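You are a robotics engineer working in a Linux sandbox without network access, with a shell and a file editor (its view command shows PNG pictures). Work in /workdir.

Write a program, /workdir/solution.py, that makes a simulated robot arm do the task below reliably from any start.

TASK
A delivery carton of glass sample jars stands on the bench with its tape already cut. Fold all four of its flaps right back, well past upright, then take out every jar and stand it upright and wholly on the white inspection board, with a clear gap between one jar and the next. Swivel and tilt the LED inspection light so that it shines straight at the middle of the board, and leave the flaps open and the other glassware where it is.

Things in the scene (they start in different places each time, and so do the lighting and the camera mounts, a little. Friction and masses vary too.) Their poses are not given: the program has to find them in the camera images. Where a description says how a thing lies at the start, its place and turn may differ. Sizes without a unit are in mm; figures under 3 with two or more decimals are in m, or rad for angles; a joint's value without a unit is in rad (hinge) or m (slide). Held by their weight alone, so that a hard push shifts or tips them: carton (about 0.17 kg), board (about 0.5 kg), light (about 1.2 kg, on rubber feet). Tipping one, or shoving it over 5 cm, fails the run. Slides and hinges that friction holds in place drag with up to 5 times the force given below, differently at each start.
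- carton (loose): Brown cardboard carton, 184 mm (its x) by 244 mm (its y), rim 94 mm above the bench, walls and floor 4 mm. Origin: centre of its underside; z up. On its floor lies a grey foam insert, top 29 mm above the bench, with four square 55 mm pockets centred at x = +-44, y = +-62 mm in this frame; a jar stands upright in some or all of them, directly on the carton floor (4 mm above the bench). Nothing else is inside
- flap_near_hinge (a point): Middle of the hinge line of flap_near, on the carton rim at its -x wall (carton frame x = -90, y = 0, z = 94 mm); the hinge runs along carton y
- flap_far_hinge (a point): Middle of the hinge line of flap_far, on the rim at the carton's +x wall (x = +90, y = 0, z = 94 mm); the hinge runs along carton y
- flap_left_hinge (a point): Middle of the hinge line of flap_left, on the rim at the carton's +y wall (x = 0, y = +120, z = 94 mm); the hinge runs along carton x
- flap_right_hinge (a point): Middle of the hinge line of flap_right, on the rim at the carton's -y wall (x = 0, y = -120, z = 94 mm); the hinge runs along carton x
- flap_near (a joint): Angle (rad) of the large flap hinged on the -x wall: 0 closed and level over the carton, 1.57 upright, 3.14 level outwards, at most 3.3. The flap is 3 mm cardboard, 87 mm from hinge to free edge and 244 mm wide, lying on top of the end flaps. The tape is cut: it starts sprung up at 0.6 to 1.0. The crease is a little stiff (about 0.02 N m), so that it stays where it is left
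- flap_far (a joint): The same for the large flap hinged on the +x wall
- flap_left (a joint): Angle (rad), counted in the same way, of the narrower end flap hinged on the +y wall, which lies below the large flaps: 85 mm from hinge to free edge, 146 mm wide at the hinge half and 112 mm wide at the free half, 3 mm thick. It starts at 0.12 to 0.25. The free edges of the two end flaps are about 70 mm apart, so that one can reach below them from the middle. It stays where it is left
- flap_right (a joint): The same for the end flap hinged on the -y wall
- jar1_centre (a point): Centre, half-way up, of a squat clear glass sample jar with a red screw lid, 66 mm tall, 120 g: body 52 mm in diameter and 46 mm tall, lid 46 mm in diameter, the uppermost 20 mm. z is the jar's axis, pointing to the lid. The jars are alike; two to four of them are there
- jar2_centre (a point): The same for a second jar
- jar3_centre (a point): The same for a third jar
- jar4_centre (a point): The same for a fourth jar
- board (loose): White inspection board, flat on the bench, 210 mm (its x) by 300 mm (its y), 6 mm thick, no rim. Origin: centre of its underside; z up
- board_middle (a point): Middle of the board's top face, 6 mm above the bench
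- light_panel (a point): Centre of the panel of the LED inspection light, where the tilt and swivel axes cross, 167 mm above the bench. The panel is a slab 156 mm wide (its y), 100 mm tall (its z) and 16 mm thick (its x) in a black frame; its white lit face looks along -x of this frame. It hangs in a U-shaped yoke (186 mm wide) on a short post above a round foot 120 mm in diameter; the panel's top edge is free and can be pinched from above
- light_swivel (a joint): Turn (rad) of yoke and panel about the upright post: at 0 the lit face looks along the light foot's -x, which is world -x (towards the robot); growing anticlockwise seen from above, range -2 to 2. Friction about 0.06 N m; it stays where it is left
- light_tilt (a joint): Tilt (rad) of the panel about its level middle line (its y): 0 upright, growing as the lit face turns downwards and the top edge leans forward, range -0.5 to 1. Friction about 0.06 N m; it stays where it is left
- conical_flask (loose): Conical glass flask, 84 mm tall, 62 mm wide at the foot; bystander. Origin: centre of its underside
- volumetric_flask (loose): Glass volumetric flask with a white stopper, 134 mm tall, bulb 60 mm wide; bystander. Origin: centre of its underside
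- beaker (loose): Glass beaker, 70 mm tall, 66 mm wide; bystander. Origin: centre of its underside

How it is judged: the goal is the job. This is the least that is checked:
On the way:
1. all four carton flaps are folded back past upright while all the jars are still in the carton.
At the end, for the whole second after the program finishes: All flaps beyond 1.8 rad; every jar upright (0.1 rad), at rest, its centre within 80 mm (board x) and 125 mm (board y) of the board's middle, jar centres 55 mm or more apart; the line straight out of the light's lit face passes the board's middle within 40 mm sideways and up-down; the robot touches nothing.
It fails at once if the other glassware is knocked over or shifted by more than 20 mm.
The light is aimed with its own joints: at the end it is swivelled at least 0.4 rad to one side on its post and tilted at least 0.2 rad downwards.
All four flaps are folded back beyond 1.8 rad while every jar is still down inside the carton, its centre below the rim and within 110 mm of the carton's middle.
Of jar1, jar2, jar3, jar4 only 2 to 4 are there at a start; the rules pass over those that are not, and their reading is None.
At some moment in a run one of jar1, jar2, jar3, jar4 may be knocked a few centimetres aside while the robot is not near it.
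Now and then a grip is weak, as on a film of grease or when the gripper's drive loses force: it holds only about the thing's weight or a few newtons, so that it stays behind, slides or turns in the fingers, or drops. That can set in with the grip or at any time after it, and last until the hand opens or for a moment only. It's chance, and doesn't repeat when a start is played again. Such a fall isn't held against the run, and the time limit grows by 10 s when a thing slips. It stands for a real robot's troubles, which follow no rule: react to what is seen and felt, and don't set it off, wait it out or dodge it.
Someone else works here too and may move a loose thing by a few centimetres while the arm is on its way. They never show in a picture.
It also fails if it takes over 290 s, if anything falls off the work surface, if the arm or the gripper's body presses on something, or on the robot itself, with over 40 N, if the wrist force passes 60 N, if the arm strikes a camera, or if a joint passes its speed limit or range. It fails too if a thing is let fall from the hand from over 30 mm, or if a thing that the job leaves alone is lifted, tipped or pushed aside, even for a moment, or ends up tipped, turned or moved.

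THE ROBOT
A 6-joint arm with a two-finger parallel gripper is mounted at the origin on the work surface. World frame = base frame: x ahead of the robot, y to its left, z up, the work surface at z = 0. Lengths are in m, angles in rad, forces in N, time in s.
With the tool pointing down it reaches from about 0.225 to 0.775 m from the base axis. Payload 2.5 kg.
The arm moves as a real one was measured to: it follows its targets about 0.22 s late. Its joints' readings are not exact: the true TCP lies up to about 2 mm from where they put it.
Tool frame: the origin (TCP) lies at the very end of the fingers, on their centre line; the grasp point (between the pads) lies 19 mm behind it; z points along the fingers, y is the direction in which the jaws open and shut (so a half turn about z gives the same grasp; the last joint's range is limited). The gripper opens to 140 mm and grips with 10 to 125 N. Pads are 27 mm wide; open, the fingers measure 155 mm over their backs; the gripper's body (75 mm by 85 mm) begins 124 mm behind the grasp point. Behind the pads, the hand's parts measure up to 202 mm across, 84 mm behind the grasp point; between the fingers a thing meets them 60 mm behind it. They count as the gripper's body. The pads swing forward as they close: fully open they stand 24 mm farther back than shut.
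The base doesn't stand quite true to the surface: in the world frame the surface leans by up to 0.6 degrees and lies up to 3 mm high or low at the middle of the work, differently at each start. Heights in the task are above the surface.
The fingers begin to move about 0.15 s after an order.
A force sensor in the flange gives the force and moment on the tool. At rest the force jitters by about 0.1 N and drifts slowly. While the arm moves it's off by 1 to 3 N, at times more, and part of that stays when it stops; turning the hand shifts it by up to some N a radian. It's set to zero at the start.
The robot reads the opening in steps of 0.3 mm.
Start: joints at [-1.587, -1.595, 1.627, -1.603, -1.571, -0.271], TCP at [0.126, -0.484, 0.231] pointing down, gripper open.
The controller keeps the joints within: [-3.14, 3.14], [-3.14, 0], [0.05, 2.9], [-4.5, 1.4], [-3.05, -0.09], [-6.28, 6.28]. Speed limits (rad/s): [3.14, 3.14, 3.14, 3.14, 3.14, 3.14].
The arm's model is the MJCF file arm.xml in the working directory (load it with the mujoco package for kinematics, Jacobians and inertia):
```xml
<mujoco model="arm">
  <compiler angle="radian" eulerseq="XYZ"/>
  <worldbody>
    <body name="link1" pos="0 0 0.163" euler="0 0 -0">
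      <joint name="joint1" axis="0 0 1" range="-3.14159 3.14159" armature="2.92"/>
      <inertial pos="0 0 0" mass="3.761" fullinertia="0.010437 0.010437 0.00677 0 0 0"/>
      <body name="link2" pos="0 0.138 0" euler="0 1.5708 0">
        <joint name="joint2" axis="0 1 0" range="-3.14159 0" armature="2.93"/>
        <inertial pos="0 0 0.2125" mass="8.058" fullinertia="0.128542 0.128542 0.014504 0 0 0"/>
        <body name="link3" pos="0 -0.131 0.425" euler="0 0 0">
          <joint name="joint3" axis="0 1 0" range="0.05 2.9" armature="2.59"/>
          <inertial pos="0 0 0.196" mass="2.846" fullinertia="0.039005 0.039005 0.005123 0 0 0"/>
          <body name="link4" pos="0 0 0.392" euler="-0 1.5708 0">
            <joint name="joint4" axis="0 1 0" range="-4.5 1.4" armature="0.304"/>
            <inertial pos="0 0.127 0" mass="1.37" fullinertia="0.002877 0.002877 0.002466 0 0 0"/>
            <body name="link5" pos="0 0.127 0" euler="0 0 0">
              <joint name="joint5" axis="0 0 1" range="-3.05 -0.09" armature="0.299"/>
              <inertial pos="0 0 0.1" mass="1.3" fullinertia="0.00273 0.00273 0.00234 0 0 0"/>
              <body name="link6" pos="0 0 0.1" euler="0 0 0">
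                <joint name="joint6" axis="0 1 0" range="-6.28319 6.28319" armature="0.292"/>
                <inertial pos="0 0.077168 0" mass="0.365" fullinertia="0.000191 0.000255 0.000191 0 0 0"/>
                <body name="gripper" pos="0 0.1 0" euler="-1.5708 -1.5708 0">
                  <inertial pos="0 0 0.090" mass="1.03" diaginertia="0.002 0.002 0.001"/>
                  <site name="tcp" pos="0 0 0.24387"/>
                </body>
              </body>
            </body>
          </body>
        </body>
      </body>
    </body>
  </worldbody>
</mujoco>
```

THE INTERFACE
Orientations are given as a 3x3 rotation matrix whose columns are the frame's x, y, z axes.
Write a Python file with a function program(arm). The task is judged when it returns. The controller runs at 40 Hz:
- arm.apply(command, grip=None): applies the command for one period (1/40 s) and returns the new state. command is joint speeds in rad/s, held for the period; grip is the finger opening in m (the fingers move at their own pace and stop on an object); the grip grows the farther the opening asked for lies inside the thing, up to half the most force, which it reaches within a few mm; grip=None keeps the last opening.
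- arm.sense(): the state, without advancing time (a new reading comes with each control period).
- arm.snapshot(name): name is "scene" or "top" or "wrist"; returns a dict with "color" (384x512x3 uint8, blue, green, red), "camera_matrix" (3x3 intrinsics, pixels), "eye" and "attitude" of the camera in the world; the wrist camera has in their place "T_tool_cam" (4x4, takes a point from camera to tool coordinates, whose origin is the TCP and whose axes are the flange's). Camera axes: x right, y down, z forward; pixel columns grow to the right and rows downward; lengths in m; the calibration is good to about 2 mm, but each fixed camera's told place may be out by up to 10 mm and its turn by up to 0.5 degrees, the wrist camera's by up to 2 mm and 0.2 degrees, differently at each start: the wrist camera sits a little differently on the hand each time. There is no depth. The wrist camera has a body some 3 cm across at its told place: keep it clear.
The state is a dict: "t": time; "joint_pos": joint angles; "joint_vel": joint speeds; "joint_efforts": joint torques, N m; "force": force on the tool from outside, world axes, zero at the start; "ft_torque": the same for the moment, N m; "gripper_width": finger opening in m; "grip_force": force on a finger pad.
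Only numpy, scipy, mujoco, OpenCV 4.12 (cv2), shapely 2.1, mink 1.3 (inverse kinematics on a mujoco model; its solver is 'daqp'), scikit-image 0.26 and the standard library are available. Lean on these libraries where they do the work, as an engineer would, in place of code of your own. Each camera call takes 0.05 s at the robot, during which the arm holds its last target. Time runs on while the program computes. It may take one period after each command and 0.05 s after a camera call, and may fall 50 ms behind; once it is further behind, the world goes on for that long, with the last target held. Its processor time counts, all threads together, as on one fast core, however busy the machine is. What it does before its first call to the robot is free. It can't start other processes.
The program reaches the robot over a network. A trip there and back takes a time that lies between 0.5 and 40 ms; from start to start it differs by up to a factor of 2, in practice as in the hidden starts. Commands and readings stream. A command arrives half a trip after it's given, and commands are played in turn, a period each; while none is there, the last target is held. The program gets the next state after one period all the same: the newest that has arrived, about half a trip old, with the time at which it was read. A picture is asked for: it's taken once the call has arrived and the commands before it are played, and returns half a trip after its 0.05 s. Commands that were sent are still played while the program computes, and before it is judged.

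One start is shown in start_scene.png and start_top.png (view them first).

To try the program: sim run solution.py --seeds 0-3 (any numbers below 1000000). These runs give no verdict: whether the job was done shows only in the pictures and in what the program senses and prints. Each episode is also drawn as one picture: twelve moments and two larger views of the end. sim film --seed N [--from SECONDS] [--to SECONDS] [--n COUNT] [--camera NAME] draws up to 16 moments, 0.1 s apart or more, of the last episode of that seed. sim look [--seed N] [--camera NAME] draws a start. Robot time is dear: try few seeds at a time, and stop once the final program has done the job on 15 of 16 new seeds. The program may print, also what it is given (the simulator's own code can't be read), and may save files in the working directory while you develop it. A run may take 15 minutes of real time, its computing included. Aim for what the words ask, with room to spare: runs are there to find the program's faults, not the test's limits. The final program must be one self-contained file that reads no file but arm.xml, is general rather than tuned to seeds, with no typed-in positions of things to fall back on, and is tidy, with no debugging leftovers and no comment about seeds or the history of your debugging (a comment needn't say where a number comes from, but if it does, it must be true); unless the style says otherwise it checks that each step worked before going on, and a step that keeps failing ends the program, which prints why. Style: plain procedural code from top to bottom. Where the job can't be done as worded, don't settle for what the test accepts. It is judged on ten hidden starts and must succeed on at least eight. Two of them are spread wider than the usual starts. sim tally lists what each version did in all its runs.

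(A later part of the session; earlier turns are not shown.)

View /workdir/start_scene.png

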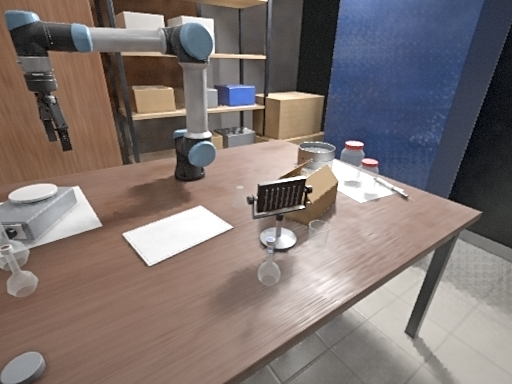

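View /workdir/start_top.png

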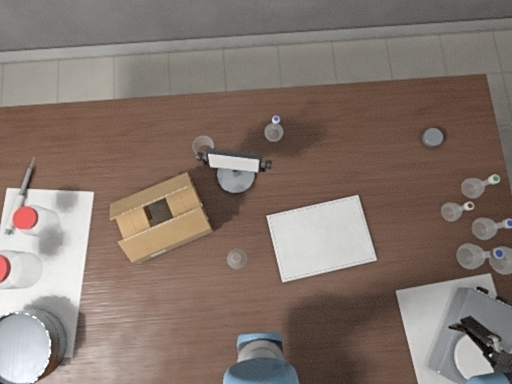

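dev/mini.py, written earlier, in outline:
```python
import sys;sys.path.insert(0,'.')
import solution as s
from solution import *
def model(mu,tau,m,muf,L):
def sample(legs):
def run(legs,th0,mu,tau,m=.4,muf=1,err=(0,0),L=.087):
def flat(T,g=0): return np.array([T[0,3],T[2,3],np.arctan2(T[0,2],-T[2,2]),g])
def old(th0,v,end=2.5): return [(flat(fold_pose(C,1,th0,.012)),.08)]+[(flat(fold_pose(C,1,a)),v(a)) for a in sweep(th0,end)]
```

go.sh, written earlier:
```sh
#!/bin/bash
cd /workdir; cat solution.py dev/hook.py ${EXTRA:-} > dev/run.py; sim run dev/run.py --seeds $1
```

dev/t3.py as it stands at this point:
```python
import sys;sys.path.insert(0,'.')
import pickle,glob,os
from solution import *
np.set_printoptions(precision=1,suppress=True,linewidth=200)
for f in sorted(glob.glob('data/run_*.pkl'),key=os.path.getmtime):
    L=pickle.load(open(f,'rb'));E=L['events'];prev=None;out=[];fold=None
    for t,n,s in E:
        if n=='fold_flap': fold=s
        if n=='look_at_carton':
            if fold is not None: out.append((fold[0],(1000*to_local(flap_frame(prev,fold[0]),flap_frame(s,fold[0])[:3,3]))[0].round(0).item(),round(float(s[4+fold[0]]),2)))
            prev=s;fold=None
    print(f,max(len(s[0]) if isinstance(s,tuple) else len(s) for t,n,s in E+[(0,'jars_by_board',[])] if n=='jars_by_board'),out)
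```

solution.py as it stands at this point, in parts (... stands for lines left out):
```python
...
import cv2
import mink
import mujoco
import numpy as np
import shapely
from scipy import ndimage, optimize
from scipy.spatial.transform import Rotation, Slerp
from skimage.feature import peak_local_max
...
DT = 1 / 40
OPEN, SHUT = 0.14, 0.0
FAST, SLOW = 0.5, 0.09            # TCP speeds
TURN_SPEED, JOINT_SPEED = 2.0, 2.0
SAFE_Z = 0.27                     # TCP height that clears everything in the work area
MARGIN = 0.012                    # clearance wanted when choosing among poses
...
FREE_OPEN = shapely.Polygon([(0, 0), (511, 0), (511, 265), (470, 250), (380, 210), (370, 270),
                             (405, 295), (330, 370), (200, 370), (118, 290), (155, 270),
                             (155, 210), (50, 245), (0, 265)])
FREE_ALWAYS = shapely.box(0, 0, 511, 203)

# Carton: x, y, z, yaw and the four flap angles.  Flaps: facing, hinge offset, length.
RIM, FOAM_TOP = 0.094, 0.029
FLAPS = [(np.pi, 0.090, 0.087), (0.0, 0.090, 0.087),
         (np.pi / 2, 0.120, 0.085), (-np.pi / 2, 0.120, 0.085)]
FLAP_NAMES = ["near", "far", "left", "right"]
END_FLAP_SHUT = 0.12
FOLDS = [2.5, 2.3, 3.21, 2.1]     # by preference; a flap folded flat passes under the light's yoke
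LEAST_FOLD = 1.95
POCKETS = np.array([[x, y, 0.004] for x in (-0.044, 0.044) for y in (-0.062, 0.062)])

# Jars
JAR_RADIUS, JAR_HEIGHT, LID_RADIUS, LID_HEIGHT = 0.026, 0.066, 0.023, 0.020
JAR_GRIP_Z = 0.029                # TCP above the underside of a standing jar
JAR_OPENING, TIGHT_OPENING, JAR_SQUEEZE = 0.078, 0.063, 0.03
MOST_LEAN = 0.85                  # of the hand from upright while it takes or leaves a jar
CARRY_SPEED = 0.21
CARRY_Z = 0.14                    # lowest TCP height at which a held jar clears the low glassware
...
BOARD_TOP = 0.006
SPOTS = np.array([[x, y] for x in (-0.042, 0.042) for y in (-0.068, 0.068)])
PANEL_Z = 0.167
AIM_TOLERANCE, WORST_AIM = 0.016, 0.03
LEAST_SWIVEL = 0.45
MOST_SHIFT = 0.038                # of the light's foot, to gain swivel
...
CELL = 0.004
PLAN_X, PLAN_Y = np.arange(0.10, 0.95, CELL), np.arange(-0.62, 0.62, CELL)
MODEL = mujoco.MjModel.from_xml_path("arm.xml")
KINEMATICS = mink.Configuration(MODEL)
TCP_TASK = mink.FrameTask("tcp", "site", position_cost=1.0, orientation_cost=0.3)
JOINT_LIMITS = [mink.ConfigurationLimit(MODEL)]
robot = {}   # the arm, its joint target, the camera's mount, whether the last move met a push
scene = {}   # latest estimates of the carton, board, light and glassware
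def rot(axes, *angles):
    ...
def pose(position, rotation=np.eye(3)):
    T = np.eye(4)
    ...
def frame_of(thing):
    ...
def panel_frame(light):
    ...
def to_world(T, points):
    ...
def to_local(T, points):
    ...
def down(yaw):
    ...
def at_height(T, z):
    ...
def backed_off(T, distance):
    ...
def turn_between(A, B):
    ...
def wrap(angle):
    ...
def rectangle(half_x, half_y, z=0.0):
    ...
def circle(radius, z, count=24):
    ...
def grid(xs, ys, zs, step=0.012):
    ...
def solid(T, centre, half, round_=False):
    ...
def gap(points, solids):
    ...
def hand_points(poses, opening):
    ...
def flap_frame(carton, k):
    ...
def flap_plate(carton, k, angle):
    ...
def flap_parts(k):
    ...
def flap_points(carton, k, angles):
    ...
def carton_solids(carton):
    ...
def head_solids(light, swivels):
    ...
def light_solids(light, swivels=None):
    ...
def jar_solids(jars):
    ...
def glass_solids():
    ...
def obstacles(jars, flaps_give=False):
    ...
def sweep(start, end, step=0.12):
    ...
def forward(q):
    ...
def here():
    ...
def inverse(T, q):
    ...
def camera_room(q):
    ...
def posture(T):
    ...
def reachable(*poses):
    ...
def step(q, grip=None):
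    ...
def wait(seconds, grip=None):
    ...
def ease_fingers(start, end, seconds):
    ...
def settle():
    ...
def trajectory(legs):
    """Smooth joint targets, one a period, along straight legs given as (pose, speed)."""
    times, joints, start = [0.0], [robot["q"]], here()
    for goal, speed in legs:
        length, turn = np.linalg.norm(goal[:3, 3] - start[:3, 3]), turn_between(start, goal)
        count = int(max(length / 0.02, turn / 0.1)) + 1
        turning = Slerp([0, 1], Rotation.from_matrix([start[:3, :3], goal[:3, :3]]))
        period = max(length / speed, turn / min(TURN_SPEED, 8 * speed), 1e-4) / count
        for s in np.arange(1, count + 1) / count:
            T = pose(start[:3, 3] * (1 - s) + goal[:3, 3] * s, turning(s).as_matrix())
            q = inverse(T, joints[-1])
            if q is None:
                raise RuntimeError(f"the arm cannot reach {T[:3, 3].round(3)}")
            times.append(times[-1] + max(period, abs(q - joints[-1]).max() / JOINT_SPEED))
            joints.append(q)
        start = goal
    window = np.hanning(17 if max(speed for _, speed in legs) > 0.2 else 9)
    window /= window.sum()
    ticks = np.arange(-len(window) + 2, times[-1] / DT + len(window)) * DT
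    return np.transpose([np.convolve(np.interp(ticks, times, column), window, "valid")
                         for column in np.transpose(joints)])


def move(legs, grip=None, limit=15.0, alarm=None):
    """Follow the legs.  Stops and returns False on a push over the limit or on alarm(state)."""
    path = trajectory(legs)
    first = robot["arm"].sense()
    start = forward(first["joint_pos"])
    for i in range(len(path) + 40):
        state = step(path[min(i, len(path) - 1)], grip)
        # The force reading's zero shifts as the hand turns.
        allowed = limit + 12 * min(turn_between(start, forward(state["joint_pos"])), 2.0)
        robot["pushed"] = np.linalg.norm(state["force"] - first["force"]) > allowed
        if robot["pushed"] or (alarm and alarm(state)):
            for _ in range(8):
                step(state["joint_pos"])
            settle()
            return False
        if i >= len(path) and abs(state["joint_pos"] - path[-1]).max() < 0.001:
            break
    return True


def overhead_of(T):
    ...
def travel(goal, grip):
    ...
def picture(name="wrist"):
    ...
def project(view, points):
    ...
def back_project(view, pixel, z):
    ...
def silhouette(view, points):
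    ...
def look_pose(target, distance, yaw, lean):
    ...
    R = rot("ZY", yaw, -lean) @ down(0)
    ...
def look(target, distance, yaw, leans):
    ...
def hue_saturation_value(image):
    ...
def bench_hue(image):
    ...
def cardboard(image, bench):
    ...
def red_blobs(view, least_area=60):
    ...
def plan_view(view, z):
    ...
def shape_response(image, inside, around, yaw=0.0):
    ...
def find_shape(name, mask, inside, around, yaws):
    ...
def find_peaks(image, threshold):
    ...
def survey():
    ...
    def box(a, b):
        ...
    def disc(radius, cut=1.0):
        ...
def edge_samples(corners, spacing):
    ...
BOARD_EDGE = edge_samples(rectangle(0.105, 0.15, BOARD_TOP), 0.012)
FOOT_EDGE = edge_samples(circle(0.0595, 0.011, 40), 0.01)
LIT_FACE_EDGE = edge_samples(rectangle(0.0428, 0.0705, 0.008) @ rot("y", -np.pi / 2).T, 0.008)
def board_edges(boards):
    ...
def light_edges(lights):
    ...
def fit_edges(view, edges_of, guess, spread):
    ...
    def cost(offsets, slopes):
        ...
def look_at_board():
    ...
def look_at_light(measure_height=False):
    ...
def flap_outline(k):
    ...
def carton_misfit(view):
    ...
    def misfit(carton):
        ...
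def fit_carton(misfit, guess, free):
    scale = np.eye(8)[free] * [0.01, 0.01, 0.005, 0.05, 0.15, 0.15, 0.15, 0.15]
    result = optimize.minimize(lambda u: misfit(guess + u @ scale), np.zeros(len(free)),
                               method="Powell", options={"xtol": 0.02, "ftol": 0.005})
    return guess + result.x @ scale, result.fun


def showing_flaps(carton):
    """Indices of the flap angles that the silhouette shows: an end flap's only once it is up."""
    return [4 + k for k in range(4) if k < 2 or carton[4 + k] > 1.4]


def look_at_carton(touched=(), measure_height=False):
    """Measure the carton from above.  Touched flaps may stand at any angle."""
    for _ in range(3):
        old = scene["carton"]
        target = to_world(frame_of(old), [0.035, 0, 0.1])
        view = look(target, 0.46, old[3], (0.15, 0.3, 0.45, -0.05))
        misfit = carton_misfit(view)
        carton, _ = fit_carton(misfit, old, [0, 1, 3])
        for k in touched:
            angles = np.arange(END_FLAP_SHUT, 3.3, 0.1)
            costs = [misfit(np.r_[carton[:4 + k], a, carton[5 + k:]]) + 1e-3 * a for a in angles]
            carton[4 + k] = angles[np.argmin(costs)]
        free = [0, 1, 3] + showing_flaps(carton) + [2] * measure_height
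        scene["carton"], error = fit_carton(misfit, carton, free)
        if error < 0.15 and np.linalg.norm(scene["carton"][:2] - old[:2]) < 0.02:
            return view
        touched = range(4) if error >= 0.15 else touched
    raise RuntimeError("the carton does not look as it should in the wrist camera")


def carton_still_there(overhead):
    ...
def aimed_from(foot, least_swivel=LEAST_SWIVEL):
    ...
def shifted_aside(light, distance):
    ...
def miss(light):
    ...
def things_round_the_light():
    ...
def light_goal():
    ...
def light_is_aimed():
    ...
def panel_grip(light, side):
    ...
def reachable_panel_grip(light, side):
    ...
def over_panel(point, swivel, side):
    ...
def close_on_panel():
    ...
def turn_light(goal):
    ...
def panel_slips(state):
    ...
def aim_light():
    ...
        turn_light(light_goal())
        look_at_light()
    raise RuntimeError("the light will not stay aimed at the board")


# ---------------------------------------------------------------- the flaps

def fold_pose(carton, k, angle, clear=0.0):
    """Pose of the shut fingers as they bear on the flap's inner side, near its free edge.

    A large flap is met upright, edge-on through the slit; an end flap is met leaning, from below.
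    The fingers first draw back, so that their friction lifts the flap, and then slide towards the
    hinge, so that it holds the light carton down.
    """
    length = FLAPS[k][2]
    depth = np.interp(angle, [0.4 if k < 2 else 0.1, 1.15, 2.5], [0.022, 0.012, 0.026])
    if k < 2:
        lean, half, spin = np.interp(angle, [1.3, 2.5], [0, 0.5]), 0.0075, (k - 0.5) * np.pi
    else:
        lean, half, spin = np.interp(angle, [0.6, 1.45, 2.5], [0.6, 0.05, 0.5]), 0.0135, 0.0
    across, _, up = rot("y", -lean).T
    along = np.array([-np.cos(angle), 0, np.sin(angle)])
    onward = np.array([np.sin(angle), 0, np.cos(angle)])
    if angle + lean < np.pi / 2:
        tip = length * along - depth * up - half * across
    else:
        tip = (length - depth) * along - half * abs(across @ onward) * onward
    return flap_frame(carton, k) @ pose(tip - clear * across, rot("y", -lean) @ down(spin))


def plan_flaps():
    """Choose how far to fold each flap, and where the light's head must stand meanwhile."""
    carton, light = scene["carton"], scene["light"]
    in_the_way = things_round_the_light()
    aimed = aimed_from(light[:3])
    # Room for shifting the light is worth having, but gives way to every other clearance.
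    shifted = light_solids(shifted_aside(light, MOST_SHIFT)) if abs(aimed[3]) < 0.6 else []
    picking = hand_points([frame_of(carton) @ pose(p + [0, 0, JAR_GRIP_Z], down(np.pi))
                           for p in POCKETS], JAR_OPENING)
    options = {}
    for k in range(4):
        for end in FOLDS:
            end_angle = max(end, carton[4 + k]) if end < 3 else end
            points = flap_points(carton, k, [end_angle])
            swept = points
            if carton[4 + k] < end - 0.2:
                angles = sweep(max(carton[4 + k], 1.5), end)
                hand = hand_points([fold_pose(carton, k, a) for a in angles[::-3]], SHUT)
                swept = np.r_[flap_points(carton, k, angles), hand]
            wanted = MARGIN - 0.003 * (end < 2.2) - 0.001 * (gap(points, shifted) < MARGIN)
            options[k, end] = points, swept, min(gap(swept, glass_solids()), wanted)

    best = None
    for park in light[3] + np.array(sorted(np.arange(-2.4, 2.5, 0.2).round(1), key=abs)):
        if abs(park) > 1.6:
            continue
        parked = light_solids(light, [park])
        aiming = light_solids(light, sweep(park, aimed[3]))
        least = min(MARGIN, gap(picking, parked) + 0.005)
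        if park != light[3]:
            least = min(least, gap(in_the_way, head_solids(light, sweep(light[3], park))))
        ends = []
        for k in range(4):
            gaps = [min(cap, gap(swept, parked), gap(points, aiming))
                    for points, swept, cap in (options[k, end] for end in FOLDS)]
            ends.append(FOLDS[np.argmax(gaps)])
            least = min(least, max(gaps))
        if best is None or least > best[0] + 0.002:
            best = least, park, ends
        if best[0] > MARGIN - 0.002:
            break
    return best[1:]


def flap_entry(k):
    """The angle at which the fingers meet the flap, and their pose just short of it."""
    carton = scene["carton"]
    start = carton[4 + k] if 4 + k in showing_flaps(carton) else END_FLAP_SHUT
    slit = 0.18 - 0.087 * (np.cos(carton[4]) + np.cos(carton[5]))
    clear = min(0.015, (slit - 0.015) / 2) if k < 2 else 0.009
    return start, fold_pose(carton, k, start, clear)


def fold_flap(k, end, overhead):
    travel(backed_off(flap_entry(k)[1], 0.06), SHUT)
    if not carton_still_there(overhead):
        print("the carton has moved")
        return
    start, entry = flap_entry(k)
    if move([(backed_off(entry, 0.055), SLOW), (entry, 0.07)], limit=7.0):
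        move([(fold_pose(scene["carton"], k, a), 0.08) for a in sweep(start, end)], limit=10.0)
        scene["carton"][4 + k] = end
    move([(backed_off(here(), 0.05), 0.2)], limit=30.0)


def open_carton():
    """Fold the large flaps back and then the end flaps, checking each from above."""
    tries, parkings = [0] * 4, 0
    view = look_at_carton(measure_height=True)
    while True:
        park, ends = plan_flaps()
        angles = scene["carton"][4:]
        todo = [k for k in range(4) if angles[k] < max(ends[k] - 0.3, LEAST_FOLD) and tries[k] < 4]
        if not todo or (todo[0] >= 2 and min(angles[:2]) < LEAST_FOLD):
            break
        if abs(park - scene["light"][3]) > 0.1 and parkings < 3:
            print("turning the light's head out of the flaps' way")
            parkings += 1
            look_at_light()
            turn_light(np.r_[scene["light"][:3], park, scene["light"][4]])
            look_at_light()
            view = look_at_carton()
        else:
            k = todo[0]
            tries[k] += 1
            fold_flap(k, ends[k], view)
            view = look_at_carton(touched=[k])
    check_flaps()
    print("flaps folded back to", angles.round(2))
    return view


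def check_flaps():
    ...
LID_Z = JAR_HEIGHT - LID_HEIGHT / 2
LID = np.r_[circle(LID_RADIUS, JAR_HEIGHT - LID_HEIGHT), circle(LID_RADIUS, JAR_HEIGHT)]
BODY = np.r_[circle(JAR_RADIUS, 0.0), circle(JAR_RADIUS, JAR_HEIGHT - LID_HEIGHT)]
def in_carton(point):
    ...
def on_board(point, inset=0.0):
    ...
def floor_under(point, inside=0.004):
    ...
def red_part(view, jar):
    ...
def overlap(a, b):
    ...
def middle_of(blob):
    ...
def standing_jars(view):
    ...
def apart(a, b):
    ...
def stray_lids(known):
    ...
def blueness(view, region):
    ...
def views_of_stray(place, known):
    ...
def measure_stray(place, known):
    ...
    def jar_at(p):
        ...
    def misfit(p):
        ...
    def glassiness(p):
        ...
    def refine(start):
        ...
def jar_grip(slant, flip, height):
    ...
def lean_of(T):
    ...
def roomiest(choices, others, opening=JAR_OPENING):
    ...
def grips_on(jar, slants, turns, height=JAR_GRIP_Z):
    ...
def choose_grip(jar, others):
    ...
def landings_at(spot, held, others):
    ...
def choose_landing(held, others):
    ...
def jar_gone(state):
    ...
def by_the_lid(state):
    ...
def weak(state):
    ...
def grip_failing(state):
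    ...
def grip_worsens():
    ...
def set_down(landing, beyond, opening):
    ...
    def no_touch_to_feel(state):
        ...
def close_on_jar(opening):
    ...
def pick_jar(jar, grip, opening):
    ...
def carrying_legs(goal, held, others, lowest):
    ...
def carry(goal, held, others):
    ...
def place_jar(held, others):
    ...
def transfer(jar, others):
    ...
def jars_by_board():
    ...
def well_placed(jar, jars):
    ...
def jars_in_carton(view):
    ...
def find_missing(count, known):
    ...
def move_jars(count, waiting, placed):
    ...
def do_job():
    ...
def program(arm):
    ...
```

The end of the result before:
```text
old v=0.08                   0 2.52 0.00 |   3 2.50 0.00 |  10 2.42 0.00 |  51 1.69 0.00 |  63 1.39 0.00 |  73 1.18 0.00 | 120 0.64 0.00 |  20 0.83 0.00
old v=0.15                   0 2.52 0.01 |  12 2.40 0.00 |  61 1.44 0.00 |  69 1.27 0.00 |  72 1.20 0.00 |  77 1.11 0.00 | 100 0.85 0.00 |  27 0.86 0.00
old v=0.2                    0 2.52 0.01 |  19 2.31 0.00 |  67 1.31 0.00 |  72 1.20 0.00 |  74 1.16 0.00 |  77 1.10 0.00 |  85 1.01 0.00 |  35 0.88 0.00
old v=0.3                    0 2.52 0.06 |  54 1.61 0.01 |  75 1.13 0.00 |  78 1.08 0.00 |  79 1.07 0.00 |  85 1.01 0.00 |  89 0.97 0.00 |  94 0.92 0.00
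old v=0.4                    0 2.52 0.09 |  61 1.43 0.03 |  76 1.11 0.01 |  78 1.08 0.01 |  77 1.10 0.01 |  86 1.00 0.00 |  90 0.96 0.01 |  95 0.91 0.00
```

```bash
cd /workdir && cat > dev/mini2.py <<'E'
import sys;sys.path.insert(0,'dev')
from mini import *
def strad(th,lean,L=.087,d=.024,slack=.003,clear=0):
    al=np.pi/2-th-lean;g=d*np.tan(max(al,0))+.003/np.cos(al)+slack+2*clear
    ac=np.array([np.cos(lean),np.sin(lean)]);up=np.array([-np.sin(lean),np.cos(lean)])
    tip=L*np.array([-np.cos(th),np.sin(th)])+[0,.094]-d*up+(g/2-.0015-clear)*ac
    return np.array([*tip,lean,g])
def push(th,clear=0,dep=([1.5,2.5],[.012,.026]),ln=([1.3,2.5],[0,.5]),L=.087):
    lean=np.interp(th,*ln);d=np.interp(th,*dep);ac=np.array([np.cos(lean),np.sin(lean)]);on=np.array([np.sin(th),np.cos(th)])
    return np.array([*((L-d)*np.array([-np.cos(th),np.sin(th)])+[0,.094]-.0075*abs(ac@on)*on-clear*ac),lean,0])
def new(th0,out,end=2.5,lean0=0,v=.08,d=.024,dep=None,stop=False):
    top=np.pi/2+out;lean=lambda a:np.interp(a,[.3,1.2,top],[lean0,0,-out])
    legs=[(strad(th0,lean(th0),d=d,clear=.012),v)]+[(strad(a,lean(a),d=d),v) for a in sweep(th0,top)]
    if stop: return legs
    p=legs[-1][0];up=np.array([np.sin(out),np.cos(out),0,0])
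    legs+=[(p+[0,0,0,1e-4],1e-6/3e-3*0+v),(p+up*(d+.012)+[0,0,0,.008],v)]
    dep=dep or ([top,2.5],[.012,.026]);e=push(top,.014,dep)
    legs+=[(e+[0,.03,0,0],v),(e,v)]+[(push(a,0,dep),v) for a in sweep(top-.1,end)]
    return legs
if __name__=='__main__':
    for out in (0,.15,.3):
        table(f'large out={out} only',new(.7,out,stop=True),.7)
        table(f'large out={out}',new(.7,out),.7)
        table(f'end out={out}',new(.12,out,lean0=.6),.2)
    for e in ((.004,.004),(-.004,.004),(.004,-.004),(-.004,-.004)):
        table(f'large err {e}',new(.7,.25),.7,err=e);table(f'end err {e}',new(.12,.25,lean0=.6),.2,err=e)
E
python dev/mini2.py
```

```text
large out=0 only             0 1.57 0.05 |  35 1.03 0.05 |  44 1.00 0.00 |  46 0.99 0.00 |  53 0.89 0.00 |  49 0.95 0.00 |  57 0.84 0.00 |  43 0.74 0.00
large out=0                  0 2.52 0.05 |  35 2.04 0.01 |  73 0.09 0.72 | 108 0.77 0.00 |  50 0.91 0.00 | 127 0.44 0.00 |  53 0.84 0.00 |  43 0.74 0.00
end out=0                    1 2.51 0.00 |  23 2.26 0.04 |  34 2.06 0.01 |  52 1.68 0.01 |  85 1.02 0.00 |  64 1.37 0.01 | 126 0.42 0.00 |  21 0.39 0.00
large out=0.15 only          0 1.72 0.05 |  36 0.97 0.13 |  48 0.96 0.05 |  53 0.98 0.02 |  62 0.90 0.00 |  59 0.94 0.00 |  67 0.84 0.00 |  41 0.74 0.00
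large out=0.15               0 2.52 0.05 |  35 2.04 0.08 |  56 1.58 0.01 |  63 1.40 0.01 | 126 0.43 0.00 | 121 0.64 0.00 |  62 0.84 0.00 |  41 0.74 0.00
end out=0.15                 1 2.51 0.00 |  23 2.26 0.11 |  36 2.03 0.07 |  47 1.79 0.04 |  64 1.38 0.00 |  60 1.47 0.01 | 131 0.50 0.00 |  21 0.39 0.00
large out=0.3 only           0 1.87 0.05 |  38 0.82 0.25 |  47 0.77 0.21 |  53 0.78 0.16 |  73 0.87 0.00 |  71 0.90 0.00 |  77 0.82 0.00 |  40 0.74 0.00
large out=0.3                0 2.52 0.05 |  37 2.02 0.19 |  52 1.68 0.15 |  63 1.39 0.11 | 131 0.49 0.00 |  84 1.04 0.00 |  73 0.79 0.00 |  40 0.74 0.00
end out=0.3                  1 2.51 0.00 |  27 2.22 0.20 |  35 2.05 0.18 |  40 1.95 0.17 |  63 1.41 0.10 |  56 1.57 0.14 | 102 0.85 0.00 |  21 0.39 0.00
large err (0.004, 0.004)     0 2.51 0.06 |  45 1.88 0.09 |  79 0.11 0.61 | 131 0.51 0.03 |  68 0.90 0.00 | 127 0.47 0.00 |  47 0.85 0.00 |  32 0.73 0.00
end err (0.004, 0.004)       1 2.50 0.00 |   3 2.48 0.00 |   5 2.47 0.00 |   6 2.46 0.00 |   5 2.47 0.00 |  35 2.08 0.06 |  86 1.08 0.01 |  23 0.41 0.00
large err (-0.004, 0.004)    0 2.44 0.05 |  71 0.11 0.61 | 118 0.46 0.02 |  60 0.93 0.00 |  60 0.87 0.00 |  61 0.91 0.00 |  36 0.83 0.00 |  24 0.74 0.00
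end err (-0.004, 0.004)      1 2.43 0.00 |  39 1.86 0.09 |  72 0.10 0.60 | 123 0.52 0.03 |  60 0.93 0.00 | 124 0.52 0.00 |  60 0.89 0.00 |  14 0.36 0.00
large err (0.004, -0.004)    0 2.60 0.06 |  23 2.38 0.21 |  30 2.28 0.18 |  31 2.26 0.16 |  62 1.51 0.16 |  54 1.72 0.14 |  83 1.07 0.00 |  77 0.73 0.00
end err (0.004, -0.004)      2 2.59 0.00 |  16 2.46 0.17 |  20 2.41 0.17 |  21 2.40 0.16 |  25 2.35 0.18 |  23 2.36 0.13 |  55 1.71 0.16 |  29 0.41 0.00
large err (-0.004, -0.004)   0 2.53 0.05 |  24 2.25 0.21 |  31 2.10 0.18 |  37 1.96 0.16 |  59 1.39 0.12 |  55 1.49 0.13 |  96 0.84 0.00 |  69 0.73 0.00
end err (-0.004, -0.004)     3 2.50 0.00 |  37 1.97 0.19 |  60 1.35 0.11 |  65 1.24 0.06 | 123 0.37 0.00 |  63 1.28 0.06 |  93 0.88 0.00 |  19 0.35 0.00
```

```bash
cd /workdir && cat > dev/mini3.py <<'E'
import sys;sys.path.insert(0,'dev')
from mini2 import *
def new(th0,out,end=2.5,v=.08,dmax=.05,slack=.002,back=.006,dep=None,stop=False):
    top=np.pi/2+out;lean=lambda a:np.interp(a,[1.2,top],[0,-out]);d0=min(dmax,.087*np.sin(th0)-.012);d=lambda a:np.interp(a,[th0,1.3],[d0,d0-back])
    legs=[(strad(th0,0,d=d0,clear=.008),v)]+[(strad(a,lean(a),d=d(a),slack=slack),v) for a in sweep(th0,top)]
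    if stop: return legs
    p=legs[-1][0];up=np.array([np.sin(out),np.cos(out),0,0])
    legs+=[(p+up*.005+[0,0,0,.016],.03),(p+up*(d0+.012)+[0,0,0,.016],v)]
    dep=dep or ([top,2.5],[.012,.026]);e=push(top,.014,dep)
    legs+=[(e+[0,.03,0,0],v),(e,v)]+[(push(a,0,dep),v) for a in sweep(top-.1,end)]
    return legs
if __name__=='__main__':
    for th0 in (.6,.8,1.):
      for out in (0,.25):
        table(f'{th0} out={out} only',new(th0,out,stop=True),th0)
        table(f'{th0} out={out}',new(th0,out),th0)
    for e in ((.004,.004),(-.004,.004),(.004,-.004),(-.004,-.004)):
        table(f'err {e}',new(.7,.25),.7,err=e)
E
python dev/mini3.py
```

```text
0.6 out=0 only               0 1.57 0.01 |   9 1.45 0.00 |  11 1.43 0.00 |  12 1.42 0.00 |  20 1.31 0.03 |  22 1.18 0.06 |  50 0.89 0.00 |  58 0.66 0.00
0.6 out=0                    0 2.52 0.01 |   9 2.43 0.00 |  11 2.41 0.00 |  12 2.40 0.00 |  38 1.99 0.03 |  63 1.41 0.06 |  48 0.89 0.00 |  57 0.66 0.00
0.6 out=0.25 only            0 1.82 0.01 |   9 1.71 0.00 |  11 1.69 0.00 |  12 1.68 0.00 |  23 1.05 0.20 |  22 1.15 0.16 |  54 0.71 0.15 |  52 0.66 0.00
0.6 out=0.25                 0 2.52 0.01 |   9 2.43 0.00 |  11 2.41 0.00 |  12 2.40 0.00 |  53 1.66 0.20 |  55 1.59 0.16 |  69 0.86 0.11 |  52 0.66 0.00
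0.8 out=0 only               0 1.57 0.00 |   4 1.52 0.00 |   5 1.51 0.00 |   6 1.50 0.00 |   6 1.50 0.00 |   6 1.50 0.00 |   7 1.51 0.00 |   8 1.51 0.00
0.8 out=0                    0 2.52 0.00 |   4 2.48 0.00 |   5 2.47 0.00 |   6 2.46 0.00 |   7 2.45 0.00 |  24 2.24 0.00 |  49 1.73 0.00 |  59 1.50 0.00
0.8 out=0.25 only            0 1.82 0.00 |   4 1.77 0.00 |   5 1.76 0.00 |   6 1.76 0.00 |   6 1.76 0.00 |   6 1.76 0.00 |   7 1.76 0.00 |   8 1.77 0.00
0.8 out=0.25                 0 2.52 0.00 |   4 2.48 0.00 |   6 2.47 0.00 |   6 2.46 0.00 |   6 2.47 0.00 |   7 2.45 0.00 |   8 2.45 0.00 |  44 1.85 0.00
1.0 out=0 only               0 1.57 0.00 |   0 1.56 0.00 |   3 1.53 0.00 |   4 1.52 0.00 |   5 1.51 0.00 |   6 1.50 0.00 |   7 1.51 0.00 |   7 1.51 0.00
1.0 out=0                    0 2.52 0.00 |   0 2.51 0.00 |   3 2.49 0.00 |   5 2.48 0.00 |   6 2.46 0.00 |  26 2.21 0.00 |  50 1.72 0.00 |  59 1.51 0.00
1.0 out=0.25 only            0 1.82 0.00 |   1 1.81 0.00 |   3 1.79 0.00 |   4 1.77 0.00 |   5 1.76 0.00 |   6 1.76 0.00 |   7 1.76 0.00 |   7 1.76 0.00
1.0 out=0.25                 0 2.52 0.00 |   1 2.51 0.00 |   3 2.49 0.00 |   5 2.47 0.00 |   5 2.47 0.00 |   7 2.45 0.00 |   7 2.45 0.00 |  44 1.85 0.00
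err (0.004, 0.004)           0 2.51 0.03 |   7 2.44 0.00 |  12 2.39 0.00 |  14 2.37 0.00 |  20 2.30 0.00 |  32 2.13 0.11 |  88 1.05 0.17 |  74 0.77 0.00
err (-0.004, 0.004)          0 2.44 0.01 |   9 2.34 0.00 |  10 2.32 0.01 |  11 2.32 0.01 |  13 2.29 0.00 |  33 1.98 0.12 |  63 1.34 0.17 |  65 0.79 0.00
err (0.004, -0.004)          0 2.60 0.03 |   5 2.56 0.00 |   6 2.55 0.00 |   7 2.54 0.00 |   6 2.55 0.00 |   8 2.53 0.00 |   9 2.52 0.00 |  50 1.83 0.00
err (-0.004, -0.004)         1 2.54 0.00 |   1 2.54 0.00 |   1 2.54 0.00 |   1 2.53 0.00 |   2 2.54 0.00 |   2 2.52 0.00 |   2 2.52 0.00 |  43 1.82 0.00
```

```bash
cd /workdir && cat > dev/t3.py <<'E'
import sys;sys.path.insert(0,'.')
import pickle,glob,os
from solution import *
np.set_printoptions(precision=1,suppress=True,linewidth=220)
S=pickle.load(open('data/run_464_324.pkl','rb'))['steps']
for a,b in ((.0278,.0282),(.0598,.0602)):
  i=np.flatnonzero((S[:,21]>a)&(S[:,21]<b))[0];print(1000*S[i:i+44,21]);print(1000*S[i:i+44,19])
t=S[:,0];m=(t>11)&(t<14)
for lag in np.arange(.12,.32,.025): print(round(lag,3),np.abs([np.interp(t[m]-lag,t,S[:,7+j])-S[m,1+j] for j in range(6)]).mean()*1000)
E
python dev/t3.py
```

```text
[   28.     28.     28.     28.     28.     28.     28.     28.     28.     28.     28.     28.     28.     28.     28.     26.9    25.9    24.8    23.7    22.7    21.6    20.5    19.5    18.4    17.3    16.3    15.2
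    14.1    13.1    12.  -1000.  -1000.  -1000.  -1000.  -1000.  -1000.  -1000.  -1000.  -1000.  -1000.  -1000.  -1000.  -1000.  -1000. ]
[70.  70.  70.  70.  70.  70.  66.  60.2 53.8 47.7 41.3 35.2 29.7 28.4 28.1 28.1 28.1 28.1 28.1 28.1 28.1 27.  26.  24.9 23.9 22.8 21.7 20.7 19.6 18.6 17.5 16.4 15.6 15.1 14.6 14.  14.  14.  14.  14.  14.  14.  14.
 14. ]
[   60.     58.2    56.4    54.7    52.9    51.1    49.3    47.6    45.8    44.     30.     30.     30.     30.     30.     30.     30.     30.     30.     30.     30.     30.     30.     30.  -1000.  -1000.  -1000.
 -1000.  -1000.  -1000.  -1000.  -1000.  -1000.  -1000.  -1000.  -1000.  -1000.  -1000.  -1000.  -1000.  -1000.  -1000.  -1000.  -1000. ]
[77.9 77.9 77.9 77.9 77.9 77.9 73.9 68.1 62.  56.4 53.5 51.7 50.4 49.3 48.2 48.2 48.2 48.2 48.2 48.2 48.2 48.2 48.2 48.2 48.2 48.2 48.2 48.2 48.2 48.2 48.2 48.2 48.2 48.2 48.2 48.2 48.2 48.2 48.2 48.2 48.2 48.2 48.2
 48.2]
0.12 8.065273644846023
0.145 5.934064100800338
0.17 3.9715567401136678
0.195 2.472307607542865
0.22 2.730108904612533
0.245 4.499440742271041
0.27 6.470302482533594
0.295 8.541733951972068
```

```bash
cd /workdir && cat > dev/mini4.py <<'E'
import sys;sys.path.insert(0,'dev')
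from mini2 import *
from multiprocessing import Pool
import itertools,mini
def new(th0,lin,dmax,back,slack,out=.25,v=.06,h=.012):
    top=np.pi/2+out;lean=lambda a:np.interp(a,[.6,1.2,top],[lin,0,-out]);d0=min(dmax,(.087-.02)*np.sin(th0+lean(th0)));d=lambda a:np.interp(a,[th0,1.3],[d0,d0-back])
    return [(strad(th0,lean(th0),d=d0,clear=.008),v)]+[(strad(a,lean(a),d=d(a),slack=slack),v) for a in sweep(th0,top)]
CASES=[(.6,.03,.4,1),(.33,.1,.4,1),(.3,.1,.4,.6),(.25,.1,.4,1.3),(.25,.1,.33,1)]
def job(p):
    rng=np.random.default_rng(0);R=[]
    for th0 in (.6,.65,.7,.8,.95):
        for c in CASES:
            for _ in range(2): R.append(run(new(th0+rng.normal()*.03,*p),th0,*c,err=rng.uniform(-.003,.003,2)))
    R=np.array(R);return p,np.percentile(R[:,0],[50,80,95]),(R[:,1]<1.6).sum(),R[:,2].max().round(2)
def lift(end,dep):
    def f(a,clear=0):
        lean=.6;ac=np.array([np.cos(lean),np.sin(lean)]);up=np.array([-np.sin(lean),np.cos(lean)])
        return np.array([*(.085*np.array([-np.cos(a),np.sin(a)])+[0,.094]-np.interp(a,[.1,end],dep)*up-(.0075+clear)*ac),lean,0])
    return [(f(.12,.009),.08)]+[(f(a),.08) for a in sweep(.12,end)]
if __name__=='__main__':
    for r in Pool(4).map(job,list(itertools.product((0,.2,.35),(.045,.052),(0,.006),(.002,)))): print(*r)
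    for end in (.7,.85):
        for dep in ([.022,.015],[.024,.010]):
            for th0 in (.12,.25): table(f'lift {end} {dep} {th0}',lift(end,dep),th0,L=.085)
E
OMP_NUM_THREADS=1 python dev/mini4.py
```

```text
(0, 0.045, 0, 0.002) [ 9.42 16.28 26.73] 7 0.21
(0, 0.045, 0.006, 0.002) [ 7.32 14.   30.3 ] 6 0.2
(0, 0.052, 0, 0.002) [ 8.39 16.28 26.73] 7 0.21
(0, 0.052, 0.006, 0.002) [ 6.77 12.52 30.3 ] 6 0.2
(0.2, 0.045, 0, 0.002) [ 8.12 11.61 14.29] 3 0.65
(0.2, 0.045, 0.006, 0.002) [ 5.82  8.86 13.44] 1 0.18
(0.2, 0.052, 0, 0.002) [ 6.82  9.76 11.69] 0 0.12
(0.2, 0.052, 0.006, 0.002) [5.02 7.49 9.99] 1 0.1
(0.35, 0.045, 0, 0.002) [ 6.94 10.11 11.77] 0 0.1
(0.35, 0.045, 0.006, 0.002) [ 4.67  7.05 11.27] 1 0.09
(0.35, 0.052, 0, 0.002) [5.88 8.41 9.52] 0 0.01
(0.35, 0.052, 0.006, 0.002) [3.92 5.97 8.4 ] 0 0.0
lift 0.7 [0.022, 0.015] 0.12   1 0.71 0.00 |   1 0.71 0.00 |   1 0.70 0.00 |   1 0.70 0.00 |   1 0.70 0.00 |   1 0.70 0.00 |   1 0.70 0.00 |  17 0.37 0.00
lift 0.7 [0.022, 0.015] 0.25   0 0.72 0.00 |   0 0.71 0.00 |   0 0.71 0.00 |   0 0.71 0.00 |   0 0.71 0.00 |   0 0.71 0.00 |   0 0.71 0.00 |  16 0.55 0.00
lift 0.7 [0.024, 0.01] 0.12   0 0.71 0.00 |   0 0.71 0.00 |   0 0.71 0.00 |   0 0.71 0.00 |   1 0.71 0.00 |   1 0.71 0.00 |   1 0.71 0.00 |  14 0.36 0.00
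lift 0.7 [0.024, 0.01] 0.25   0 0.72 0.00 |   0 0.71 0.00 |   0 0.71 0.00 |   0 0.71 0.00 |   0 0.71 0.00 |   0 0.71 0.00 |   0 0.71 0.00 |  13 0.54 0.00
lift 0.85 [0.022, 0.015] 0.12   1 0.86 0.00 |   1 0.85 0.00 |   1 0.85 0.00 |   1 0.85 0.00 |   2 0.85 0.00 |   1 0.85 0.00 |   1 0.85 0.00 |  18 0.37 0.00
lift 0.85 [0.022, 0.015] 0.25   0 0.87 0.00 |   0 0.86 0.00 |   0 0.86 0.00 |   0 0.86 0.00 |   0 0.86 0.00 |   0 0.86 0.00 |   0 0.86 0.00 |  20 0.61 0.00
lift 0.85 [0.024, 0.01] 0.12   0 0.86 0.00 |   1 0.86 0.00 |   1 0.86 0.00 |   1 0.86 0.00 |   1 0.86 0.00 |   1 0.86 0.00 |   1 0.86 0.00 |  16 0.38 0.00
lift 0.85 [0.024, 0.01] 0.25   0 0.87 0.00 |   0 0.86 0.00 |   0 0.86 0.00 |   0 0.86 0.00 |   0 0.86 0.00 |   0 0.86 0.00 |   0 0.86 0.00 |  16 0.57 0.00
```

```bash
cd /workdir && cp solution.py dev/before.py && python - <<'E'
s=open('solution.py').read()
def rep(a,b):
    global s
    assert s.count(a)==1,a
    s=s.replace(a,b)
def between(a,b): return s[s.index(a):s.index(b)]
rep('''END_FLAP_SHUT = 0.12
''','''END_FLAP_SHUT, END_FLAP_LIFTED = 0.12, 0.85
STRADDLE_ENDS = [1.85, 1.75, 1.65, 1.57]
''')
rep('''    """Smooth joint targets, one a period, along straight legs given as (pose, speed)."""
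    times, joints, start = [0.0], [robot["q"]], here()
    for goal, speed in legs:
''','''    """Smooth joint targets, one a period, along straight legs given as (pose, speed).

    Also returns how many legs have been covered at each target.
    """
    times, joints, covered, start = [0.0], [robot["q"]], [0.0], here()
    for leg, (goal, speed) in enumerate(legs):
''')
rep('''            joints.append(q)
''','''            joints.append(q)
            covered.append(leg + s)
''')
rep(between('    return np.transpose([np.convolve(','        # The force reading'),'''    smooth = np.transpose([np.convolve(np.interp(ticks, times, column), window, "valid")
                           for column in np.c_[joints, covered].T])
    return smooth[:, :6], smooth[:, 6]


def move(legs, grip=None, limit=15.0, alarm=None):
    """Follow the legs.  Stops and returns False on a push over the limit or on alarm(state).

    The grip is one opening, or a list with an opening for the end of each leg.
    """
    path, covered = trajectory(legs)
    first = robot["arm"].sense()
    start = forward(first["joint_pos"])
    for i in range(len(path) + 40):
        opening = grip
        if isinstance(grip, list):   # the fingers answer two periods sooner than the arm
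            opening = np.interp(covered[np.clip(i - 2, 0, len(path) - 1)] - 1, range(len(grip)), grip)
        state = step(path[min(i, len(path) - 1)], opening)
''')
rep(between('def fold_pose(','def plan_flaps('),'''def flap_directions(angle):
    """In the hinge's frame: towards the flap's free edge, and the way that edge moves."""
    return np.array([-np.cos(angle), 0, np.sin(angle)]), np.array([np.sin(angle), 0, np.cos(angle)])


def hand_at_flap(k, tip, lean):
    """The hand with its jaws across the hinge, leaning over the carton."""
    return flap_frame(scene["carton"], k) @ pose(tip, rot("y", -lean) @ down((k % 2 - 0.5) * np.pi))


def pushing(k, angle, clear=0.0):
    """Pose and opening of the shut fingers as they bear on the flap's inner side.

    Under a low flap they draw back, so that their friction lifts it.  Past upright they slide
    towards the hinge, so that it holds the carton down.
    """
    length, (along, onward) = FLAPS[k][2], flap_directions(angle)
    depth = np.interp(angle, [0.1, END_FLAP_LIFTED, 1.8, 2.5], [0.022, 0.015, 0.015, 0.026])
    lean = np.interp(angle, [END_FLAP_LIFTED, 1.3, 2.5], [0.55, 0.0, 0.5])
    across, _, up = rot("y", -lean).T
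    if angle + lean < np.pi / 2:
        tip = length * along - depth * up - 0.0075 * across
    else:
        tip = (length - depth) * along - 0.0075 * abs(across @ onward) * onward
    return hand_at_flap(k, tip - clear * across, lean), SHUT


def straddling(k, angle, last, clear=0.0):
    """Pose and opening with one finger behind the flap's edge and one in front, near the hinge.

    Near upright, a push from one side alone can slide the light carton instead of turning a stiff
    crease.  The outer finger prevents that.
    """
    length, (along, _) = FLAPS[k][2], flap_directions(angle)
    lean = np.interp(angle, [0.3, 1.2, last], [0.52, 0.0, np.pi / 2 - last])
    across, _, up = rot("y", -lean).T
    slant = np.pi / 2 - angle - lean
    depth = min(np.interp(angle, [0.7, 1.3], [0.052, 0.046]), (length - 0.02) * np.cos(slant))
    opening = depth * np.tan(slant) + 0.003 / np.cos(slant) + 0.002
    tip = length * along - depth * up + (opening / 2 - 0.0015) * across
    return hand_at_flap(k, tip, lean), opening + 2 * clear


def flap_strokes(k, end, straddle_end):
    """The strokes that fold the flap.

    Each is the distance from which the hand comes in and a list of (pose, opening), the first of
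    them just clear of the flap.
    """
    carton = scene["carton"]
    angle = carton[4 + k] if 4 + k in showing_flaps(carton) else END_FLAP_SHUT
    strokes = []
    if angle < 0.4:
        way = [pushing(k, a) for a in sweep(angle, END_FLAP_LIFTED)]
        strokes.append((0.05, [pushing(k, angle, 0.009)] + way))
        angle = END_FLAP_LIFTED
    if angle < straddle_end - 0.1:
        slit = 0.18 - 0.087 * (np.cos(carton[4]) + np.cos(carton[5]))
        way = [straddling(k, a, straddle_end) for a in sweep(angle, straddle_end)]
        strokes.append((0.07, [straddling(k, angle, straddle_end, min(0.014, slit / 4))] + way))
        angle = straddle_end
    way = [pushing(k, a) for a in sweep(angle, end)]
    return strokes + [(0.04, [pushing(k, angle, 0.015)] + way)]


def stroke_points(strokes):
    return np.vstack([hand_points([T], opening) for _, way in strokes
                      for T, opening in way[::-4] + way[:1]])


def choose_straddle_end(k):
    """How far past upright the hand can follow the flap, for reach and for room."""
    solids = light_solids(scene["light"]) + glass_solids()
    for last in STRADDLE_ENDS[:-1]:
        T, opening = straddling(k, last, last, 0.008)
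        poses = [T, backed_off(T, 0.07)]
        if reachable(*poses) and gap(hand_points(poses, opening), solids) > MARGIN:
            return last
    return STRADDLE_ENDS[-1]


''')
rep('''                angles = sweep(max(carton[4 + k], 1.5), end)
                hand = hand_points([fold_pose(carton, k, a) for a in angles[::-3]], SHUT)
                swept = np.r_[flap_points(carton, k, angles), hand]
''','''                swept = np.r_[flap_points(carton, k, sweep(max(carton[4 + k], 1.5), end)),
                              stroke_points(flap_strokes(k, end, STRADDLE_ENDS[-1]))]
''')
rep(between('def flap_entry(','def open_carton('),'''def fold_flap(k, end, overhead):
    straddle_end = choose_straddle_end(k)
    entry, opening = flap_strokes(k, end, straddle_end)[0][1][0]
    travel(backed_off(entry, 0.075), opening)
    if not carton_still_there(overhead):
        print("the carton has moved")
        return
    for distance, ((entry, wide), *way) in flap_strokes(k, end, straddle_end):
        way_in = [(backed_off(entry, distance), 0.12), (backed_off(entry, distance - 0.01), 0.07),
                  (entry, 0.07)]
        went_well = move(way_in, wide, limit=7.0)
        if went_well:
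            poses, openings = zip(*way)
            if wide > SHUT:
                ease_fingers(wide, openings[0], 0.3)
            went_well = move([(T, 0.07) for T in poses], list(openings), limit=12.0)
        if wide > SHUT:
            wait(0.15, robot["arm"].sense()["gripper_width"] + 0.016)
        move([(backed_off(here(), distance), 0.18)], limit=30.0)
        if not went_well:
            return
    scene["carton"][4 + k] = end


''')
rep('''            k = todo[0]
''','''            # The higher of the large flaps goes first: the hand leans over the other one.
            k = max(todo[:2], key=lambda flap: angles[flap]) if todo[:2] == [0, 1] else todo[0]
''')
open('solution.py','w').write(s)
E
awk 'length>100' solution.py; OMP_NUM_THREADS=1 python dev/kin.py "range(0,260,3)"
```

```text
            opening = np.interp(covered[np.clip(i - 2, 0, len(path) - 1)] - 1, range(len(grip)), grip)
39 t=125 self=0.086 light=0.068 arm=0.141 q6=1.9    miss 0.005 sw -0.45 shift 0.008
48 t=132 self=0.084 light=0.047 arm=0.127 q6=1.9    miss 0.016 sw 0.45 shift 0.032
69 t=125 self=0.105 light=0.086 arm=1.000 q6=1.5    miss 0.006 sw 0.45 shift 0.029
162 t=120 self=0.059 light=0.076 arm=0.125 q6=2.6    miss 0.005 sw -0.45 shift 0.011
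[120.125   0.016] [137.5     0.105]
```

```bash
cd /workdir && python - <<'E'
s=open('solution.py').read()
def rep(a,b):
    global s
    assert s.count(a)==1,a
    s=s.replace(a,b)
rep('''            opening = np.interp(covered[np.clip(i - 2, 0, len(path) - 1)] - 1, range(len(grip)), grip)
''','''            done = covered[np.clip(i - 2, 0, len(path) - 1)]
            opening = np.interp(done - 1, range(len(grip)), grip)
''')
open('solution.py','w').write(s)
E
cat > dev/t3.py <<'E'
import sys;sys.path.insert(0,'.')
import pickle,glob,os,copy,time,solution as s
from solution import *
from multiprocessing import Pool
np.set_printoptions(precision=3,suppress=True,linewidth=200)
def job(f):
    rng=np.random.default_rng(0);L=pickle.load(open(f,'rb'));V=L['views'];E=L['events'];R=[]
    folds=[(t,a[0]) for t,n,a in E if n=='fold_flap']
    for t,k in folds[:1 if '532_308' in f else 4]:
        i=[i for i,v in enumerate(V) if v['t']>t and v['who']=='look_at_carton'][0];v=V[i];true=V[i+1]['scene']['carton']
        s.look=lambda *a:v
        if '532_308' in f:
            scene.update(copy.deepcopy(v['scene']));look_at_carton(touched=[k]);print('316:',scene['carton'],carton_misfit(v)(scene['carton']));return []
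        for d in (0,.02,.04,-1):
            scene.clear();scene.update(copy.deepcopy(v['scene']))
            if d>=0: sh=-d*flap_frame(true,k)[:2,0]
            else: a=rng.uniform(0,6.3);sh=.035*np.array([np.cos(a),np.sin(a)])
            scene['carton'][:2]+=sh;t0=time.process_time()
            try: look_at_carton(touched=[k]);c=scene['carton'];R.append((d,np.linalg.norm(c[:2]-true[:2]),abs(c-true)[showing_flaps(true)].max(),carton_misfit(v)(c),time.process_time()-t0))
            except RuntimeError: R.append((d,9,9,9,0))
    return R
R=np.array(sum(Pool(4).map(job,sorted(glob.glob('data/run_*.pkl'))),[]))
for d in (0,.02,.04,-1):
    r=R[R[:,0]==d];bad=(r[:,1]>.006)|(r[:,2]>.25);print(d,len(r),'bad',bad.sum(),'misfit good',np.percentile(r[~bad,3],[50,90,100]),'time',r[:,4].mean());print(r[bad,1:4].T)
E
OMP_NUM_THREADS=1 python dev/t3.py
```

```text
316: [ 0.561  0.318  0.01   0.299  3.129 -0.602  0.12   0.12 ] 0.0720129366593036
0 56 bad 0 misfit good [0.009 0.013 0.023] time 0.7502322699464289
[]
0.02 56 bad 0 misfit good [0.009 0.013 0.023] time 1.0118652944464288
[]
0.04 56 bad 0 misfit good [0.009 0.013 0.023] time 1.3190550752857144
[]
-1 56 bad 0 misfit good [0.009 0.013 0.023] time 1.2887794253750002
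[]
```

```bash
cd /workdir && python - <<'E'
s=open('solution.py').read()
def rep(a,b):
    global s
    assert s.count(a)==1,a
    s=s.replace(a,b)
rep('''    result = optimize.minimize(lambda u: misfit(guess + u @ scale), np.zeros(len(free)),
                               method="Powell", options={"xtol": 0.02, "ftol": 0.005})
    return guess + result.x @ scale, result.fun
''','''
    def carton_at(u):
        carton = guess + u @ scale
        return np.r_[carton[:4], carton[4:].clip(0.1, 3.3)]

    result = optimize.minimize(lambda u: misfit(carton_at(u)), np.zeros(len(free)),
                               method="Powell", options={"xtol": 0.02, "ftol": 0.005})
    return carton_at(result.x), result.fun
''')
open('solution.py','w').write(s)
E
OMP_NUM_THREADS=1 python dev/t3.py
```

```bash
cd /workdir && cat > dev/flaps.py <<'E'

# development only: end once the carton is open
def move_jars(*a): raise RuntimeError('enough')
E
EXTRA=dev/flaps.py dev/go.sh 316,48 2>&1
```

```text
0 56 bad 0 misfit good [0.009 0.013 0.023] time 0.7796951071964285
[]
0.02 56 bad 0 misfit good [0.009 0.013 0.023] time 1.0371798071428573
[]
0.04 56 bad 0 misfit good [0.009 0.013 0.023] time 1.3304170232321435
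[]
-1 56 bad 0 misfit good [0.009 0.013 0.023] time 1.3129886188392856
[]
```

```text
seed 316: ran (75.91 s, 5.69 s of it while the program computed)
  peaks (forces smoothed over 0.04 s; joint_speed as a share of its limit): {'wrist_N': 6.78, 'joint_speed': 0.62}; upsets: ['jar1 knocked at 18.2 s']
  printed:
       3.2 look_at_board [ 0.459 -0.263  0.002  0.318]
       5.3 look_at_light (array([ 0.709,  0.09 ,  0.004,  0.221, -0.215]), array([0.953, 0.361]))
       7.2 look_at_carton [0.545 0.314 0.009 0.294 0.83  0.671 0.12  0.12 ]
      18.6 fold_flap (0, 2.5)
      21.8 look_at_carton [0.546 0.314 0.009 0.295 2.387 0.663 0.12  0.12 ]
      33.6 fold_flap (1, 2.5)
      36.8 look_at_carton [0.544 0.314 0.007 0.296 2.359 2.514 0.12  0.12 ]
      52.6 fold_flap (2, 2.5)
      55.6 look_at_carton [0.545 0.315 0.004 0.293 2.406 2.515 2.414 0.12 ]
      71.4 fold_flap (3, 3.21)
      74.6 look_at_carton [0.545 0.316 0.005 0.293 2.406 2.484 2.4   3.129]
      74.6 flaps folded back to [2.41 2.48 2.4  3.13]
      74.6 stopped: enough
      74.6 grip dips at []
      74.6 saved data/run_532_308.pkl
seed 48: ran (75.2 s, 4.97 s of it while the program computed)
  peaks (forces smoothed over 0.04 s; joint_speed as a share of its limit): {'wrist_N': 3.96, 'joint_speed': 0.63}; upsets: ['board was moved 16 mm at 69.8 s']
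  printed:
       3.2 look_at_board [ 0.451 -0.224 -0.003  0.03 ]
       5.0 look_at_light (array([ 0.713, -0.116,  0.   , -0.37 , -0.134]), array([0.392, 0.525]))
       7.1 look_at_carton [ 0.591  0.126  0.003 -0.432  0.643  0.723  0.12   0.12 ]
      19.2 fold_flap (1, 3.21)
      22.6 look_at_carton [ 0.591  0.126  0.002 -0.433  0.645  3.128  0.12   0.12 ]
      34.2 fold_flap (0, 2.5)
      37.3 look_at_carton [ 0.593  0.125  0.006 -0.434  2.379  3.193  0.12   0.12 ]
      52.9 fold_flap (2, 2.5)
      55.8 look_at_carton [ 0.593  0.126  0.    -0.432  2.403  3.112  2.446  0.12 ]
      71.2 fold_flap (3, 2.5)
      73.9 look_at_carton [ 0.593  0.126 -0.001 -0.432  2.425  3.093  2.473  2.445]
      73.9 flaps folded back to [2.42 3.09 2.47 2.45]
      73.9 stopped: enough
      73.9 grip dips at []
      73.9 saved data/run_588_116.pkl
seed 48 drawn, picture: /workdir/pics/film_50_48.png
seed 316 drawn, picture: /workdir/pics/film_50_316.png
2 run
```

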